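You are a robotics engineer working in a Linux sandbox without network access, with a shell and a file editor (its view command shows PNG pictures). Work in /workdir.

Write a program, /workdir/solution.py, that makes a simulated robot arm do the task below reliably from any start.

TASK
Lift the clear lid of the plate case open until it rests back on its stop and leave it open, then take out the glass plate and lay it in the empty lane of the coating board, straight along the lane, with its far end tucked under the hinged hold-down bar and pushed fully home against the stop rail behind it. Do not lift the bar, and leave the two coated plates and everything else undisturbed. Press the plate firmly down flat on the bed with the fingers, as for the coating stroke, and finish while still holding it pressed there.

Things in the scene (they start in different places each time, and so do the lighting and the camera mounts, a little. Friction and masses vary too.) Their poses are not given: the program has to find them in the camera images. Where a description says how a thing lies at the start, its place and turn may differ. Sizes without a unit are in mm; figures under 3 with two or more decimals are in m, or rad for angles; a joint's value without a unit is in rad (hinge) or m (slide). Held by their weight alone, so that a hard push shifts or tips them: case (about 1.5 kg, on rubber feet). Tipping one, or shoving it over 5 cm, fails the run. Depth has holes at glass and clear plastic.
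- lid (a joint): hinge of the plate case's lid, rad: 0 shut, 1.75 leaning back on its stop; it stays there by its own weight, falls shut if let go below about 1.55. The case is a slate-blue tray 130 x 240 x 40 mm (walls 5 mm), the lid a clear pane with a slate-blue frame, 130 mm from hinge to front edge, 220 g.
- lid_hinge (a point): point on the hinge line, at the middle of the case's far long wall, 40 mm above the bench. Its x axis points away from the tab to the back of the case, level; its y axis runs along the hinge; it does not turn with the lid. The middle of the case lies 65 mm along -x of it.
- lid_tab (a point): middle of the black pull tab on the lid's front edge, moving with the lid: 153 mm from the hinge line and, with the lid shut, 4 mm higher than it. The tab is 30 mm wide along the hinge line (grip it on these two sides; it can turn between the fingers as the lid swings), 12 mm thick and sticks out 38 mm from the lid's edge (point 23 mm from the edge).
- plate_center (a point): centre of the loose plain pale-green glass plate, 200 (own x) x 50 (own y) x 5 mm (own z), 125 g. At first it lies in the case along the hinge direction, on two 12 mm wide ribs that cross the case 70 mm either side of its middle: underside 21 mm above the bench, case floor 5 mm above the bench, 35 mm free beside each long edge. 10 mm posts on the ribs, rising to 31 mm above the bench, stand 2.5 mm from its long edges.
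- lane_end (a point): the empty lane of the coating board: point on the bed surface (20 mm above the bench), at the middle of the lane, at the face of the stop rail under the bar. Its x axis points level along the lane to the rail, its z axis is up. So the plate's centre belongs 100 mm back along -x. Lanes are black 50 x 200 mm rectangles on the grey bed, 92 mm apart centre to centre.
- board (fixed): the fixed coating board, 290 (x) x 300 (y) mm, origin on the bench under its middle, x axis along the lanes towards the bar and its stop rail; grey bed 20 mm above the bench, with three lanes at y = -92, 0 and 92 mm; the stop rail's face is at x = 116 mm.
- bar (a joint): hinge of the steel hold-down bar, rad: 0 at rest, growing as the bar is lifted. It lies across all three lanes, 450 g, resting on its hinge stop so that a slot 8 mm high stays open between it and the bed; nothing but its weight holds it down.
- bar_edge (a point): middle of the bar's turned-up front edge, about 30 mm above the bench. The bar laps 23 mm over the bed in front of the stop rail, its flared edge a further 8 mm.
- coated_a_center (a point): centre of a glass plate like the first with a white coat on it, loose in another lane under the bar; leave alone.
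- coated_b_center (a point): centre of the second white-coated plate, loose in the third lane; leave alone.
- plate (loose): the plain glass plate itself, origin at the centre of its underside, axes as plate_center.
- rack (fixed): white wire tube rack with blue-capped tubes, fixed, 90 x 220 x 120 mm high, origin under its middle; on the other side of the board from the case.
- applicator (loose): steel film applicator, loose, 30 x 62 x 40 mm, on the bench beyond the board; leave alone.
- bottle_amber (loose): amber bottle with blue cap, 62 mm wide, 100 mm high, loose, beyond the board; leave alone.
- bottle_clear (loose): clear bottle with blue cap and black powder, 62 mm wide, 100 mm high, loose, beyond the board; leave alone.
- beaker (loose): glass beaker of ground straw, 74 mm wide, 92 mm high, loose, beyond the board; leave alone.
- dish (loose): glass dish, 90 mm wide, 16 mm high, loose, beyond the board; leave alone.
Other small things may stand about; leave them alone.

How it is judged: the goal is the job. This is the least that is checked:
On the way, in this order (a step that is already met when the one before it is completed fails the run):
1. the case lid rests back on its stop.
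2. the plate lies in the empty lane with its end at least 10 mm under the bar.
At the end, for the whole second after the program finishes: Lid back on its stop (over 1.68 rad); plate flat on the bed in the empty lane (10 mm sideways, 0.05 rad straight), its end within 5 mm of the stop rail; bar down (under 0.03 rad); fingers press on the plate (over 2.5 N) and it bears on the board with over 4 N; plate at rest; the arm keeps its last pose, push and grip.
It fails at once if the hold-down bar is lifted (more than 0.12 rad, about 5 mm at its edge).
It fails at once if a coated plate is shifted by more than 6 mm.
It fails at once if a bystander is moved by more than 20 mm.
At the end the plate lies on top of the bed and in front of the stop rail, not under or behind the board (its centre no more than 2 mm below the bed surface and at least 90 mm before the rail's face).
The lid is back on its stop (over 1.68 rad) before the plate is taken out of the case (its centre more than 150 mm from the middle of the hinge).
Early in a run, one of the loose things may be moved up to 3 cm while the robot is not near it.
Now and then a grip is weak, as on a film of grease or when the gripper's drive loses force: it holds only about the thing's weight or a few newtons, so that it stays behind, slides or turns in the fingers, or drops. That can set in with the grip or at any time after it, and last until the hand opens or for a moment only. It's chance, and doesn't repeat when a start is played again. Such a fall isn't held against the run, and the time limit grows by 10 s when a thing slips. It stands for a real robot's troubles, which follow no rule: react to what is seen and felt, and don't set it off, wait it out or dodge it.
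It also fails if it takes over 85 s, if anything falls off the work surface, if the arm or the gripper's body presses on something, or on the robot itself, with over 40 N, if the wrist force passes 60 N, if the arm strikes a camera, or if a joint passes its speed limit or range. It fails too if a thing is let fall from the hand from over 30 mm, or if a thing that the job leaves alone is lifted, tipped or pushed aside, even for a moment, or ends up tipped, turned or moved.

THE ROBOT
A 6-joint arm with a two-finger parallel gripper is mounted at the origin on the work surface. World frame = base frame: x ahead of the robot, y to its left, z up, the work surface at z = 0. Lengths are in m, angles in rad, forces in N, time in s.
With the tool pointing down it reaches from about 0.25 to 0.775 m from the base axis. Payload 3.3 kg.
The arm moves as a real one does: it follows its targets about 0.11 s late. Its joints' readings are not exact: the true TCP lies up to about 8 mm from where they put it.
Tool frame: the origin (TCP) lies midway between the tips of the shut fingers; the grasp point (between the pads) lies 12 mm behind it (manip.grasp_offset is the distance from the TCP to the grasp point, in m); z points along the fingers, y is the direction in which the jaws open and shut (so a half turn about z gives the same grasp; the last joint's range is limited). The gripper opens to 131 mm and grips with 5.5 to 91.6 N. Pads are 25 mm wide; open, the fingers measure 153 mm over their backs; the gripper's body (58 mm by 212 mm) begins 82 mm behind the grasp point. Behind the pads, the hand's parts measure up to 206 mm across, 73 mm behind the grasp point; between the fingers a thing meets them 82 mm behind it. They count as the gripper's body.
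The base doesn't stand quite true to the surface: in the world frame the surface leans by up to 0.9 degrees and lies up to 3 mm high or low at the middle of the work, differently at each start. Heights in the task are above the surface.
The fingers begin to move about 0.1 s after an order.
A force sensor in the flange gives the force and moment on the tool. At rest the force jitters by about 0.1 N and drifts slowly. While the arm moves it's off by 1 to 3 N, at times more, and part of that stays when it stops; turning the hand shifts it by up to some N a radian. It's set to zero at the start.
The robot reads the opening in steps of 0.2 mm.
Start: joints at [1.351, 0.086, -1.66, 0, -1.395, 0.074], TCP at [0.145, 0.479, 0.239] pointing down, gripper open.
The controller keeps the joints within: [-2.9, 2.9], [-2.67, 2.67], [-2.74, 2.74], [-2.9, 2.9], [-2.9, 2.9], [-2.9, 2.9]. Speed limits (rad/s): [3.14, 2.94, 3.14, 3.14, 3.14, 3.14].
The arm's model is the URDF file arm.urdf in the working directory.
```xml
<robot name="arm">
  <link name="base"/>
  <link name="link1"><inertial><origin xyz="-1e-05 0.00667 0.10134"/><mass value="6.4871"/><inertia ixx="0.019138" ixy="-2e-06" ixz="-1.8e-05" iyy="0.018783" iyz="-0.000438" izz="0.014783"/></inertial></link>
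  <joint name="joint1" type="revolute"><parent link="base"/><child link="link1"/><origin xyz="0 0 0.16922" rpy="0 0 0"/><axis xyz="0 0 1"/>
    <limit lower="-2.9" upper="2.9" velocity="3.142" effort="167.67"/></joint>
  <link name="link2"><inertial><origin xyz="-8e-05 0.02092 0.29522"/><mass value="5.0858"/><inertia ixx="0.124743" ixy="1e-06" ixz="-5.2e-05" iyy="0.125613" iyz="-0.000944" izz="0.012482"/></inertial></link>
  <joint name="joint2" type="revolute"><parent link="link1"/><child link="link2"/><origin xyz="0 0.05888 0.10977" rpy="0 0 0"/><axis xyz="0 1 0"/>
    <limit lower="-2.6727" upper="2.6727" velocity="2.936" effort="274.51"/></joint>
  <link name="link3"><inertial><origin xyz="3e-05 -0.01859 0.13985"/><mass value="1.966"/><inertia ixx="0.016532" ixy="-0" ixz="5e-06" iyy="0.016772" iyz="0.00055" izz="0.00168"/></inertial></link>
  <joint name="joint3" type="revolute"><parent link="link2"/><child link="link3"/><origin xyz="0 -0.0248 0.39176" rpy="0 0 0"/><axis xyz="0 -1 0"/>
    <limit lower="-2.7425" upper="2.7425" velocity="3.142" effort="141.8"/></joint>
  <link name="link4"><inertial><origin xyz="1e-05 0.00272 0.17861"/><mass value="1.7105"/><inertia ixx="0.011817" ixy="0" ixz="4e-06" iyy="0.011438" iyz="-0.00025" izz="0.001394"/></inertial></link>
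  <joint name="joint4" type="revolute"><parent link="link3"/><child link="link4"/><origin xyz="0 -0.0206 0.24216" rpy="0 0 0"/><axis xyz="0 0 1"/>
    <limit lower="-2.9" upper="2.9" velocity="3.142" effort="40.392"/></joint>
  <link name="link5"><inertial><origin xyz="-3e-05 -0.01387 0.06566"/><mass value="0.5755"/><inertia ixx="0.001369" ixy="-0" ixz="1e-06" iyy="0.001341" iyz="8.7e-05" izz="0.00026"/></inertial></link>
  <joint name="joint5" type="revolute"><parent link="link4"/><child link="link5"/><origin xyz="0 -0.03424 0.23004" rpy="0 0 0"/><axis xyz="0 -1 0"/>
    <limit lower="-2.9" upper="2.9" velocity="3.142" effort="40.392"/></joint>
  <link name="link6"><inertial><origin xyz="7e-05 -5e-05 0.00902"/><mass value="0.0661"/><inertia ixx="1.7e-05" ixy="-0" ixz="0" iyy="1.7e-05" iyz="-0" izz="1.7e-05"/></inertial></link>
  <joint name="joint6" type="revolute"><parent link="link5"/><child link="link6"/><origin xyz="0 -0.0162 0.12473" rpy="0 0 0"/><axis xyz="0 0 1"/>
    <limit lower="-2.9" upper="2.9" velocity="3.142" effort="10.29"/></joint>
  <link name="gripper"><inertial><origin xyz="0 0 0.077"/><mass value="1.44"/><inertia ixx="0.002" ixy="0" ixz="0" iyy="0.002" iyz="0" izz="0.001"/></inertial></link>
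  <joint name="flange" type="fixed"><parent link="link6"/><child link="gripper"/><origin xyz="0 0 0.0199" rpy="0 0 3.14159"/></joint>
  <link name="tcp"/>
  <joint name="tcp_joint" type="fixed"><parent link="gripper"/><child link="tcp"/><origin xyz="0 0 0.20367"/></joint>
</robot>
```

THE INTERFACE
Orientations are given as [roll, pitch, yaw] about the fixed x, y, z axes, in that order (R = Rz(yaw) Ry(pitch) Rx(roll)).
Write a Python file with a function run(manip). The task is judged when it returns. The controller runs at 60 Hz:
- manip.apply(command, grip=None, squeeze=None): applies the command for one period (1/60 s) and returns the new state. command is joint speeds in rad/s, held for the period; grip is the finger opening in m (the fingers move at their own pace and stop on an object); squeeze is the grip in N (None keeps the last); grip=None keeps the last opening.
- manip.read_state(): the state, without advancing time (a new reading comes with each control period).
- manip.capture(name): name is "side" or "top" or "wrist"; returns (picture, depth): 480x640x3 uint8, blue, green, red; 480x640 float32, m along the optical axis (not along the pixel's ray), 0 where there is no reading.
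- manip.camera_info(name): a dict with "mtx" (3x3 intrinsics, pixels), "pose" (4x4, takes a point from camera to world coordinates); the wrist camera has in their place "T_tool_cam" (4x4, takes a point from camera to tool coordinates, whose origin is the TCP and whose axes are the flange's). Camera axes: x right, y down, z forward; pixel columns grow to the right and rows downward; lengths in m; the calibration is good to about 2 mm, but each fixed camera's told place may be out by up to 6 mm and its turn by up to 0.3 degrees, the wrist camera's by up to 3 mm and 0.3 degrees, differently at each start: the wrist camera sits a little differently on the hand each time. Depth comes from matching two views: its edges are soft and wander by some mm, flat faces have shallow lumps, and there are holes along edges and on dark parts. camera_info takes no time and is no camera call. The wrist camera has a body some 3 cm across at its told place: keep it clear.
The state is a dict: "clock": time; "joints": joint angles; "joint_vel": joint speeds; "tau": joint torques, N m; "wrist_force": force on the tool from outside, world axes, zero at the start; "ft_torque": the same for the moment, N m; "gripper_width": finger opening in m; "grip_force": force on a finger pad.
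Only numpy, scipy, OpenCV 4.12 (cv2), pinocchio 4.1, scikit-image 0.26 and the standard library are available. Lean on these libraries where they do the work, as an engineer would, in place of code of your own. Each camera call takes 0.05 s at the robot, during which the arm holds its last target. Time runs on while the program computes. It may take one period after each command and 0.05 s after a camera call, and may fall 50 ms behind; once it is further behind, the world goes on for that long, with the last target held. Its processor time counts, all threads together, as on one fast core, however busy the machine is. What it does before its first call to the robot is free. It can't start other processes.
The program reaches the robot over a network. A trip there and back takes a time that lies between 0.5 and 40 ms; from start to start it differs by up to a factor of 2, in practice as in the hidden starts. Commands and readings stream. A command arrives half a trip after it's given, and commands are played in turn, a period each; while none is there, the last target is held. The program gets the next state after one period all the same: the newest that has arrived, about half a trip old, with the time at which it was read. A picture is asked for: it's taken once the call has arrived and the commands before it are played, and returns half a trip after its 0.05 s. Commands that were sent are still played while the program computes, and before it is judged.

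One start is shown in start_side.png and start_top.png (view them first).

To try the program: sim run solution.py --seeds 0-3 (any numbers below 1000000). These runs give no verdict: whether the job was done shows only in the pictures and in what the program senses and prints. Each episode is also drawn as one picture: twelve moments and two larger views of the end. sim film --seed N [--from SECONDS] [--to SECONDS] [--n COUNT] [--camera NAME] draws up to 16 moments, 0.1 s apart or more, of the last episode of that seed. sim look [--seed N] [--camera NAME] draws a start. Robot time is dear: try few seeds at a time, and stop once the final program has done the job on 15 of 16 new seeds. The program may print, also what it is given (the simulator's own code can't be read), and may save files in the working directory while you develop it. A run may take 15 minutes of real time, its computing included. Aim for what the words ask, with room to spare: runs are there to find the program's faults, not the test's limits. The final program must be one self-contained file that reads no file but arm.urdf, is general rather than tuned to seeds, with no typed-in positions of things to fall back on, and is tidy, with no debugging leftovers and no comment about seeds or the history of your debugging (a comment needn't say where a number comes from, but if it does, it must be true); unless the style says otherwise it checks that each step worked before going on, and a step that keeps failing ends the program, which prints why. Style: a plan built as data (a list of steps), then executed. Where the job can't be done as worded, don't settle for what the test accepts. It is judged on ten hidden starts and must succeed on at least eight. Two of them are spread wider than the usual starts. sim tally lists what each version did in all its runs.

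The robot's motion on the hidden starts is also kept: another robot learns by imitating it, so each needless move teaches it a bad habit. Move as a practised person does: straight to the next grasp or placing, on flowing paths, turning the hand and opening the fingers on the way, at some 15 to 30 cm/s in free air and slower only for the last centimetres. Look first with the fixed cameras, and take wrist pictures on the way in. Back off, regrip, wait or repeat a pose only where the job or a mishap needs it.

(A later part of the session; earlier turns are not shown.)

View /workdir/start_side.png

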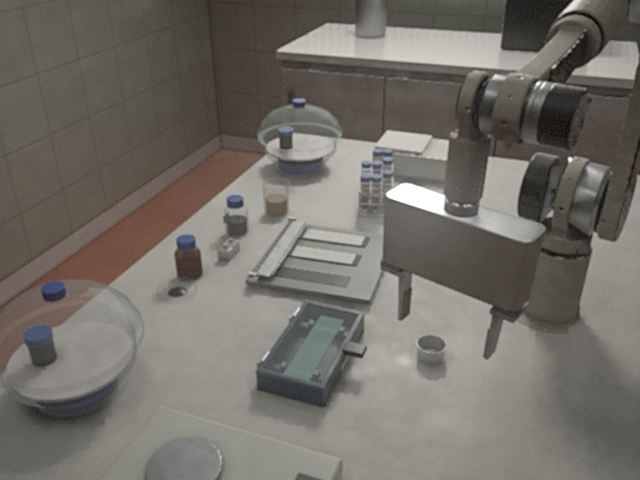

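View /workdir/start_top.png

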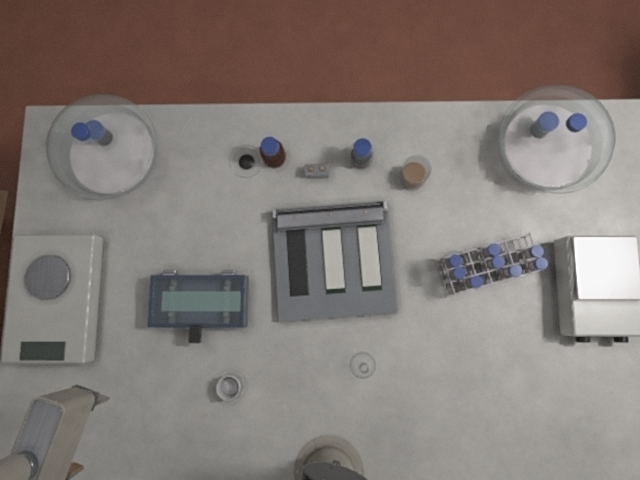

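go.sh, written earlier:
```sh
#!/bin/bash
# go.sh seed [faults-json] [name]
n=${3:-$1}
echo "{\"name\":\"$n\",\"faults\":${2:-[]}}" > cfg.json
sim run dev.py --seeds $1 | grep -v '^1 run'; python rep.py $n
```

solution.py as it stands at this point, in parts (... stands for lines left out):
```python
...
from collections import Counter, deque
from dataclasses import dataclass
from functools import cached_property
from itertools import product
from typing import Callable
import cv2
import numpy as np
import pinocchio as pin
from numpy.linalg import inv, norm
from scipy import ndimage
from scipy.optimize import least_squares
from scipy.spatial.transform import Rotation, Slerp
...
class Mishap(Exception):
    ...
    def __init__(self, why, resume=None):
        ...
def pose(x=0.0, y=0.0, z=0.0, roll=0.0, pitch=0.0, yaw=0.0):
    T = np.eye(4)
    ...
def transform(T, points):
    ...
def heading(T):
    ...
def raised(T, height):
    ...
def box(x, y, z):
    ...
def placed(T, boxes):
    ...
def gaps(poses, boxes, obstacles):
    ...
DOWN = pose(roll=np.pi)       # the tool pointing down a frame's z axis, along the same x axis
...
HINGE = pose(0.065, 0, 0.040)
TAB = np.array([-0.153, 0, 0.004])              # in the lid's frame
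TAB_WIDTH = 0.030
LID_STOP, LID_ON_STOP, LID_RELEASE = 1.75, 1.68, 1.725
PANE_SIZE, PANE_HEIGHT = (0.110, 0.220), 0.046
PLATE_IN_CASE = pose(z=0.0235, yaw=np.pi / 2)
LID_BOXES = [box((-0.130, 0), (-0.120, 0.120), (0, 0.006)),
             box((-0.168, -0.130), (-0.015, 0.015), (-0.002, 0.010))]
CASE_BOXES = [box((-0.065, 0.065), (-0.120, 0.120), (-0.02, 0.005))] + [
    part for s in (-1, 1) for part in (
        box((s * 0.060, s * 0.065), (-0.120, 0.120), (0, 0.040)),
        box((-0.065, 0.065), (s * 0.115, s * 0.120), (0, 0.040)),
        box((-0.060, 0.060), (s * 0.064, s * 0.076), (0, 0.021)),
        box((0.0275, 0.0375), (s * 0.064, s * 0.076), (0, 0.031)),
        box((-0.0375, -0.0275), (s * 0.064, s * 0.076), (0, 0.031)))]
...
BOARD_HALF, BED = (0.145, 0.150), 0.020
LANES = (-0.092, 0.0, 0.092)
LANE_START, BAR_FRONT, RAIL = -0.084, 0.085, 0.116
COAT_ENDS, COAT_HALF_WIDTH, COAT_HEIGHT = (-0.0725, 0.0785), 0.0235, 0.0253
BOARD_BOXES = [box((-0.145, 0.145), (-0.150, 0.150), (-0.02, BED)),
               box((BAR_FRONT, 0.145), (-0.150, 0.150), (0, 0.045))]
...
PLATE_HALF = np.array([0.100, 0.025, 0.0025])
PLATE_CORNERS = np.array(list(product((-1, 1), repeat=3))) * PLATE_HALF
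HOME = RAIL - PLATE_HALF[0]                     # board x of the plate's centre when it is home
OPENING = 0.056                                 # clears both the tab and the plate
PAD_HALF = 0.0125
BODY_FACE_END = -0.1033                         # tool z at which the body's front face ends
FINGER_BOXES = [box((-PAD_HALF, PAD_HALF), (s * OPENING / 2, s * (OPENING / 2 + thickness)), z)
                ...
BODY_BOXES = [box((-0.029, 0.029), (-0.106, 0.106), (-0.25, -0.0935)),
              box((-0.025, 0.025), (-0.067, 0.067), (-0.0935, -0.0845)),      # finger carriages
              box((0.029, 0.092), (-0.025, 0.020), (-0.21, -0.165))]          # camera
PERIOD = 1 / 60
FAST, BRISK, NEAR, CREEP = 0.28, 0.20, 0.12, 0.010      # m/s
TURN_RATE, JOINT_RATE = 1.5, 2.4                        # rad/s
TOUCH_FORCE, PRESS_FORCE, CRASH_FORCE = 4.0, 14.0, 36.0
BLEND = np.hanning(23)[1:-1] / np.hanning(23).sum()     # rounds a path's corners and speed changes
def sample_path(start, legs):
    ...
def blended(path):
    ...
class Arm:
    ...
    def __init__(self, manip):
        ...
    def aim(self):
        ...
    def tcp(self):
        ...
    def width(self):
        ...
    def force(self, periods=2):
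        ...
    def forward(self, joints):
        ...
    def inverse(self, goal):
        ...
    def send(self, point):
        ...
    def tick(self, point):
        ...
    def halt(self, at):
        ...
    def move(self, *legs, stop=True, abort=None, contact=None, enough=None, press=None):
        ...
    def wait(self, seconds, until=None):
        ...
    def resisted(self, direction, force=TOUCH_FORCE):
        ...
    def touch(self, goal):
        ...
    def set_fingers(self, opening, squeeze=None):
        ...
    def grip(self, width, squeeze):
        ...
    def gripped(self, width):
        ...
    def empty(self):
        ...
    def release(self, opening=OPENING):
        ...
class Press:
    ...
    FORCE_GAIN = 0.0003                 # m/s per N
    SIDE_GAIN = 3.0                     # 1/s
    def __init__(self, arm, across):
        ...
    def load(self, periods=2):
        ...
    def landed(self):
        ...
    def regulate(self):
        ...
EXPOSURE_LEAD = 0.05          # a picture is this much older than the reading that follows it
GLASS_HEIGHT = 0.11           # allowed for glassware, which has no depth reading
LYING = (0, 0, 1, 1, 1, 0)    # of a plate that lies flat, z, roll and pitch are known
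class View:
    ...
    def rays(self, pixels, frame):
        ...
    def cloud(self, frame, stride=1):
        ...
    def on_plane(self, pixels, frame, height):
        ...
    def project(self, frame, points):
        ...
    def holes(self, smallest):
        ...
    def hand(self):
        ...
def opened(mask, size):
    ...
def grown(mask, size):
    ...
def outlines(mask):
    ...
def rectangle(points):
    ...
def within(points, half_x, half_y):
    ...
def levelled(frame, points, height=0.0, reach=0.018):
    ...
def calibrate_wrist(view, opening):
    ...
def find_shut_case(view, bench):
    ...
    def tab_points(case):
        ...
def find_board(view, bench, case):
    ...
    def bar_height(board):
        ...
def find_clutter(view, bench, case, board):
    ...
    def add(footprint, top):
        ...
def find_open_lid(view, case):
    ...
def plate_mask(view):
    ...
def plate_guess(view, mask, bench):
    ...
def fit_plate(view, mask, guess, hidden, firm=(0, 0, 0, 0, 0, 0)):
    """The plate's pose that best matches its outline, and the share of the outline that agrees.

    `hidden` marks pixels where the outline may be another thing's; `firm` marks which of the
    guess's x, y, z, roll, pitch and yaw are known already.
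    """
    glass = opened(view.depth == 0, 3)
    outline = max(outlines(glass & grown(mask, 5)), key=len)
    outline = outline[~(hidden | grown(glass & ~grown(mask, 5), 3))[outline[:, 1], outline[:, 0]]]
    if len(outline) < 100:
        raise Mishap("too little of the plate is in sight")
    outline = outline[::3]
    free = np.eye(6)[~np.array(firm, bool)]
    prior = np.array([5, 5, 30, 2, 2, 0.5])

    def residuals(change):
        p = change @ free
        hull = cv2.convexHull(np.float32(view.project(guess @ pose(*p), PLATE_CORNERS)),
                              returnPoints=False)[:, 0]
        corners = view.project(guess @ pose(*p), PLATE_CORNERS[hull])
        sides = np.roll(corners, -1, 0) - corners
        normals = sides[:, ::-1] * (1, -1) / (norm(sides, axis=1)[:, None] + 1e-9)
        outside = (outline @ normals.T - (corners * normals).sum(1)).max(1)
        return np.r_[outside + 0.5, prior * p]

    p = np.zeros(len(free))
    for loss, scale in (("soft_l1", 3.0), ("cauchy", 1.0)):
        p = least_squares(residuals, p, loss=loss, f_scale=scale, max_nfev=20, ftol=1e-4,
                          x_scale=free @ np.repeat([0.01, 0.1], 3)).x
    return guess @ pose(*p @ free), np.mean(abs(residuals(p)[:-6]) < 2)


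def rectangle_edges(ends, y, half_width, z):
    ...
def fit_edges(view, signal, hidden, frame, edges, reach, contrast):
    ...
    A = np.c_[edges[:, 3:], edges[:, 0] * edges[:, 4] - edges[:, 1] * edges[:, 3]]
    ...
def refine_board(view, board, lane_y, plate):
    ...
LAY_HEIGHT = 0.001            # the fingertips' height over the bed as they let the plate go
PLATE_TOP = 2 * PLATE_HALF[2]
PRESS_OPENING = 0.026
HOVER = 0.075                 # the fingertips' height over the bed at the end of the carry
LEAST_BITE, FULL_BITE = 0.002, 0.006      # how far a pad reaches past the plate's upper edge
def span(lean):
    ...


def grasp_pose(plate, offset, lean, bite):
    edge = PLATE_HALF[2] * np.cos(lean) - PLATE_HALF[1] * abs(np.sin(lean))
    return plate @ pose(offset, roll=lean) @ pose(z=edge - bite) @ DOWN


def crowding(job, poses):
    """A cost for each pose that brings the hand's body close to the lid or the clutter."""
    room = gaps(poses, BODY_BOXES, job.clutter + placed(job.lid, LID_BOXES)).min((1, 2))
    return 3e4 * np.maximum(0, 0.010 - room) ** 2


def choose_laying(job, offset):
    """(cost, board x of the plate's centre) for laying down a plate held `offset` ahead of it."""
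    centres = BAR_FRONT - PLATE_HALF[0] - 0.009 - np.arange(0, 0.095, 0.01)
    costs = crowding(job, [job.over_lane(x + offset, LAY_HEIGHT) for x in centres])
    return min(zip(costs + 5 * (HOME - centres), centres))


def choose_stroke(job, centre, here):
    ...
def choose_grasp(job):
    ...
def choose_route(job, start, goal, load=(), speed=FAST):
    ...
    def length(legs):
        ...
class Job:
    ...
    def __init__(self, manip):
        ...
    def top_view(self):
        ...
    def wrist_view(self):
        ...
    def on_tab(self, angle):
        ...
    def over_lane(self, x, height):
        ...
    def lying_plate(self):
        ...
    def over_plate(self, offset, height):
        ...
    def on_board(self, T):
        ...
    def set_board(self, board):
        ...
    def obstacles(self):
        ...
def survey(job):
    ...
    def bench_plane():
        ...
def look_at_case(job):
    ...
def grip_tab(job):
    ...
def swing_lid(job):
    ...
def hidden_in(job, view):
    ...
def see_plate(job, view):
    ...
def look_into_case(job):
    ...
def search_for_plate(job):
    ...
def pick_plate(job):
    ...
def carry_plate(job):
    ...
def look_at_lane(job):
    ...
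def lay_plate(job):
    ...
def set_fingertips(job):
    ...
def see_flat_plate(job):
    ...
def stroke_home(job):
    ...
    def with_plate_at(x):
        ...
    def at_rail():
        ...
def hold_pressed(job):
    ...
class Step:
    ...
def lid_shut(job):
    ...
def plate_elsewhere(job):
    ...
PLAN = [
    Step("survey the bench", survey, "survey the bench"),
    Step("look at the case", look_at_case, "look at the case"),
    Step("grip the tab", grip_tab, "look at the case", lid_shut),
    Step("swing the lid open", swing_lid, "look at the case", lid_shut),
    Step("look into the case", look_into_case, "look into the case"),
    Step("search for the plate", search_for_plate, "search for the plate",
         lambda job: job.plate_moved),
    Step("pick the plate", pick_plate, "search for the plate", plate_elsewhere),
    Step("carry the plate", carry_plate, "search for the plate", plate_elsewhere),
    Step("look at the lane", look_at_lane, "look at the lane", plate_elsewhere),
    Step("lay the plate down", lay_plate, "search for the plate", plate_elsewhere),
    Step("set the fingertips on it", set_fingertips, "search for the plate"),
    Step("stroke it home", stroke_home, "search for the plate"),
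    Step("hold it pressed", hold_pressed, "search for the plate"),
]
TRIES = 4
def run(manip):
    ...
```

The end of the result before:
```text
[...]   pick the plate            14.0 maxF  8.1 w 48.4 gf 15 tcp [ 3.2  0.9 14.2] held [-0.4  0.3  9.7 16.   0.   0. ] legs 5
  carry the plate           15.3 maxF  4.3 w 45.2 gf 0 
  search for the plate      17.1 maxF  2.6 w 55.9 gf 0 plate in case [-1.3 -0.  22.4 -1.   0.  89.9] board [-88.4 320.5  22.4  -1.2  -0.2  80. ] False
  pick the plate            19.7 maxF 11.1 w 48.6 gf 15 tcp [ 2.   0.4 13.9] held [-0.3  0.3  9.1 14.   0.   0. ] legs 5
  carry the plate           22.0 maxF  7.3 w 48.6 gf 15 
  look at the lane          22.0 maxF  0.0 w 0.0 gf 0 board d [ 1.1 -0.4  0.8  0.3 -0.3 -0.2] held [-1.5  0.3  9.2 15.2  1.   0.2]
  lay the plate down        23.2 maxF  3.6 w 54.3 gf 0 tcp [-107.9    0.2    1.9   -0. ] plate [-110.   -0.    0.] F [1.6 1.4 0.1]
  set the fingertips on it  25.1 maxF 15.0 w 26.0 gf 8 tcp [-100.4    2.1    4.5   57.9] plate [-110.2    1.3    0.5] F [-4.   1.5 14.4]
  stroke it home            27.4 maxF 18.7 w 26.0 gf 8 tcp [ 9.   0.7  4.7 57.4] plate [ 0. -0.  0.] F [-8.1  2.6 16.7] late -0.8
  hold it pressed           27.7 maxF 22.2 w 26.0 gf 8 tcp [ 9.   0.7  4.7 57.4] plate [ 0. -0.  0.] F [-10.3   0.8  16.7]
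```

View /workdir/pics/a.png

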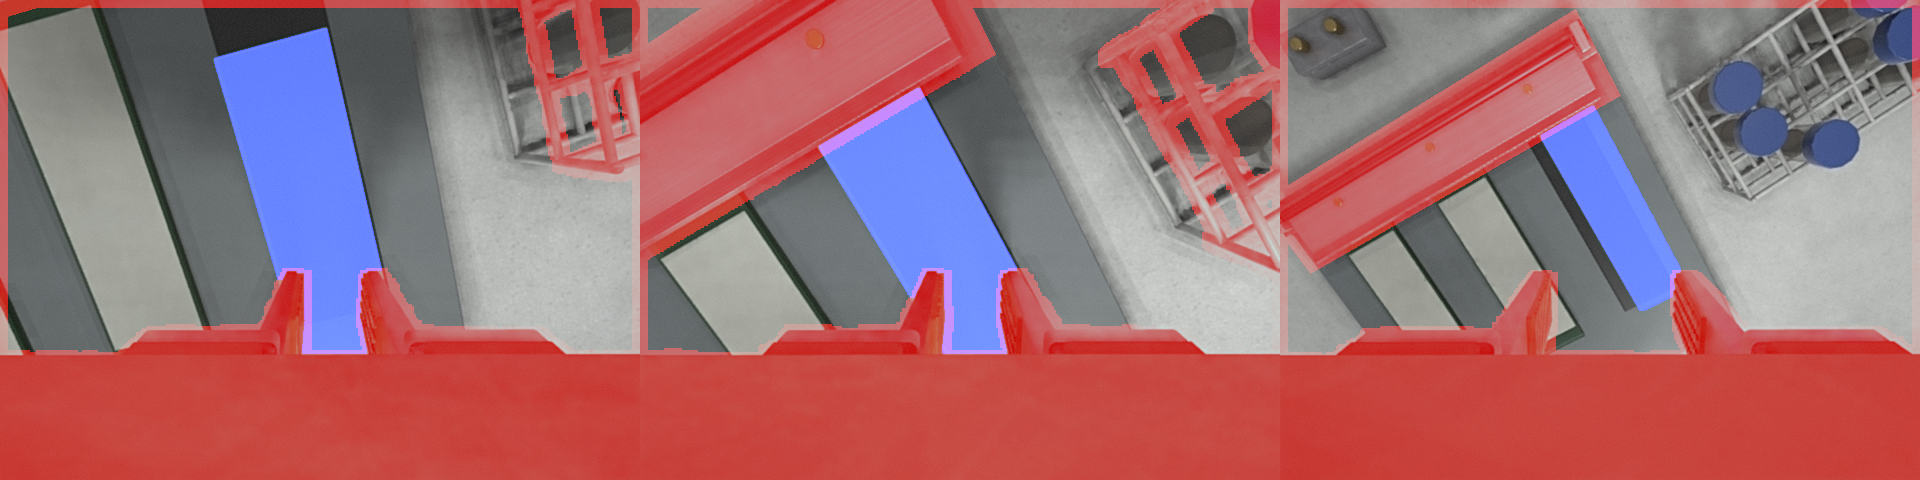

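```bash
cd /workdir; python - <<'E'
s=open('solution.py').read()
def rep(a,b):
    global s
    assert s.count(a)==1,(s.count(a),a)
    s=s.replace(a,b)
rep('''    p = np.zeros(len(free))
''','''    p = min((free[:, 0] * shift for shift in np.arange(-0.06, 0.061, 0.004)),
            key=lambda start: np.log1p(residuals(start) ** 2 / 9).sum())
''')
rep('''def crowding(job, poses):
    """A cost for each pose that brings the hand's body close to the lid or the clutter."""
    room = gaps(poses, BODY_BOXES, job.clutter''','''def crowding(job, poses, load=()):
    """A cost for each pose that brings the hand's body or its load near the lid or the clutter."""
    room = gaps(poses, BODY_BOXES + list(load), job.clutter''')
rep("LAY_HEIGHT) for x in centres])","LAY_HEIGHT) for x in centres],\n                     load=[(pose(-offset, 0, -0.01), PLATE_HALF + (0.01, 0, 0.008))])")
open('solution.py','w').write(s)
E
./go.sh 12 '[["carry the plate",1,1.0,1.4,0.053]]' f12
./go.sh 13 '[["carry the plate",1,1.4,1.8,0.053]]' f13
./go.sh 14 '[["carry the plate",1,2.0,2.4,0.053]]' f14
```

```text
seed 12: ran (22.86 s, 0.17 s of it while the program computed)
  peaks (forces smoothed over 0.04 s; joint_speed as a share of its limit): {'wrist_N': 23.89, 'joint_speed': 0.39}
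  printed:
    11.4 s, carry the plate: the plate slipped out of the fingers
    done: the plate is home, 0.0 mm and 0.000 rad off the lane's middle, pressed with 19 N
seed 12 drawn, picture: /workdir/pics/film_42_12.png
  survey the bench           0.0 maxF  0.0 w 0.0 gf 0 scale 1.0012 lane 0.0
  look at the case           1.9 maxF  3.3 w 55.9 gf 0 case d [-3.5  3.4 -0.9  0.2  0.4  1.2]
  grip the tab               3.5 maxF 10.2 w 29.9 gf 7 
  swing the lid open         6.0 maxF  9.0 w 55.9 gf 0 
  look into the case         7.4 maxF  2.9 w 55.9 gf 0 case d [-2.  -0.2] lid 0.1 plate [-0.3 -6.2 23.5  0.   0.  90.2]
  pick the plate             9.7 maxF  6.9 w 48.4 gf 15 tcp [ 3.1 -5.8 14.4] held [-0.2  0.4  9.7 16.   0.   0. ] legs 4
  carry the plate           11.4 maxF  3.5 w 45.2 gf 0 
  search for the plate      13.2 maxF  2.6 w 55.9 gf 0 plate in case [-14.6 -70.8  34.3   0.2  15.8  56.5] board [-15.7 278.3  34.1   0.3  15.7  64.1] False
  pick the plate            15.8 maxF  2.7 w 49.4 gf 25 tcp [ -46.6 -119.6   47.6] held [60.  -0.   3.5  0.   0.   0. ] legs 5
  carry the plate           17.6 maxF  4.6 w 49.4 gf 25 
  look at the lane          17.6 maxF  0.0 w 0.0 gf 0 board d [-0.1  0.2 -0.3  0.3 -0.1 -0.1] held [60.  -0.   3.5  0.   0.   0. ]
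  lay the plate down        18.9 maxF  2.8 w 54.6 gf 0 tcp [-99.2   0.1   1.9   0. ] plate [-40.   0.   0.] F [0.1 1.6 0.6]
  set the fingertips on it  20.0 maxF 26.8 w 26.0 gf 13 tcp [-92.8  -0.2   5.4  -0. ] plate [-40.   0.  -0.] F [-6.8  1.7 25.9]
  stroke it home            21.3 maxF 24.9 w 26.0 gf 10 tcp [-52.6  -0.2   5.5   0. ] plate [-0.  0.  0.] F [-9.7  2.9 20.2] late 0.2
  hold it pressed           21.6 maxF 25.1 w 26.0 gf 9 tcp [-52.5  -0.2   5.5  -0. ] plate [-0.  0.  0.] F [-11.1   1.8  17.9]
seed 13: ran (25.35 s, 0.17 s of it while the program computed)
  peaks (forces smoothed over 0.04 s; joint_speed as a share of its limit): {'wrist_N': 22.16, 'joint_speed': 0.38}
  printed:
    13.7 s, carry the plate: the plate slipped out of the fingers
    done: the plate is home, 0.0 mm and -0.005 rad off the lane's middle, pressed with 17 N
seed 13 drawn, picture: /workdir/pics/film_43_13.png
  survey the bench           0.0 maxF  0.0 w 0.0 gf 0 scale 0.9975 lane 0.0
  look at the case           4.0 maxF  4.3 w 55.9 gf 0 case d [ 1.8  2.4  0.4 -0.1  0.   1.2]
  grip the tab               5.5 maxF 12.0 w 29.9 gf 7 
  swing the lid open         8.1 maxF 10.2 w 55.9 gf 0 
  look into the case         9.5 maxF  5.2 w 55.9 gf 0 case d [-2.9  0. ] lid 0.3 plate [  0.    0.   23.5   0.    0.  -90. ]
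  pick the plate            11.7 maxF 12.1 w 48.4 gf 15 tcp [ 2.9 -0.5 15.5] held [ -0.3  -0.4   8.4 -16.    0.   -0. ] legs 5
  carry the plate           13.7 maxF  5.6 w 45.2 gf 0 
  search for the plate      15.4 maxF  6.8 w 55.9 gf 0 plate in case [-19.7 193.6  20.6  -0.3   0.1 -66.5] board [ -99.2 -235.2   20.4    0.    -0.2  -62.9] False
  pick the plate            18.0 maxF  6.7 w 49.6 gf 25 tcp [-19.4 193.4  17.4] held [ 0.  -0.   3.5  0.   0.   0. ] legs 4
  carry the plate           20.0 maxF  6.5 w 49.6 gf 25 
  look at the lane          20.0 maxF  0.0 w 0.0 gf 0 board d [ 2.3 -0.6 -0.2 -0.1 -0.2  0.1] held [  1.9   0.1   3.5   0.7 -16.1   0. ]
  lay the plate down        21.2 maxF  5.0 w 54.1 gf 0 tcp [-41.3   0.1   2.    0. ] plate [-40.   0.   0.] F [2.8 2.5 0.1]
  set the fingertips on it  22.4 maxF 15.7 w 26.0 gf 8 tcp [-33.7   1.    4.8   0.2] plate [-40.   0.   0.] F [-1.1  3.3 15.3]
  stroke it home            23.8 maxF 19.4 w 26.0 gf 9 tcp [8.  1.1 4.7 0.2] plate [0. 0. 0.] F [-6.9  3.5 17.8] late 1.7
  hold it pressed           24.1 maxF 22.3 w 26.0 gf 8 tcp [8.  1.1 4.7 0.2] plate [0. 0. 0.] F [-8.3  3.3 15.9]
seed 14: ran (20.75 s, 0.23 s of it while the program computed)
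  peaks (forces smoothed over 0.04 s; joint_speed as a share of its limit): {'wrist_N': 22.4, 'joint_speed': 0.43}
  printed:
    9.8 s, carry the plate: the plate slipped out of the fingers
    done: the plate is home, 0.0 mm and 0.000 rad off the lane's middle, pressed with 17 N
seed 14 drawn, picture: /workdir/pics/film_44_14.png
  survey the bench           0.0 maxF  0.0 w 0.0 gf 0 scale 0.9992 lane 0.092
  look at the case           1.4 maxF  2.6 w 55.9 gf 0 case d [-2.2  3.  -0.9  0.4  0.1  1. ]
  grip the tab               2.9 maxF  8.8 w 30.1 gf 7 
  swing the lid open         5.5 maxF  7.7 w 55.9 gf 0 
  look into the case         6.8 maxF  2.4 w 55.9 gf 0 case d [-1.9  0. ] lid -0.2 plate [-1.4  5.3 23.5  0.  -0.  90.2]
  pick the plate             9.2 maxF 11.3 w 48.4 gf 15 tcp [ 2.   5.7 14.6] held [-0.2  0.5  9.5 16.   0.   0. ] legs 5
  carry the plate            9.8 maxF  2.9 w 45.4 gf 0 
  search for the plate      11.0 maxF  2.5 w 55.9 gf 0 plate in case [ 1.5  1.7 19.5  0.2  0.3 89.9] board [-139.4  441.3   18.6    0.3   -0.1  113.6] False
  pick the plate            13.0 maxF 14.7 w 48.2 gf 15 tcp [ 3.2  1.7 14.9] held [ 0.   0.1  4.7 17.   0.   0. ] legs 5
  carry the plate           15.6 maxF  4.0 w 48.2 gf 15 
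  look at the lane          15.6 maxF  0.0 w 0.0 gf 0 board d [-0.5  4.2 -2.   0.4  0.   1.8] held [ 0.   0.1  4.7 17.   0.   0. ]
  lay the plate down        16.8 maxF  2.8 w 54.3 gf 0 tcp [-39.3  -0.4   1.9  -0. ] plate [-40.   0.   0.] F [-0.4  0.8  0.2]
  set the fingertips on it  18.0 maxF 17.4 w 26.0 gf 8 tcp [-32.4   0.9   5.1   0.2] plate [-40.   0.   0.] F [-4.4  0.1 16.8]
  stroke it home            19.2 maxF 20.8 w 26.0 gf 9 tcp [7.2 1.  5.1 0.2] plate [0. 0. 0.] F [-9.8  2.1 18.3] late -0.4
  hold it pressed           19.4 maxF 23.3 w 26.0 gf 8 tcp [7.2 1.  5.1 0.3] plate [0. 0. 0.] F [-11.4   2.   16.3]
```

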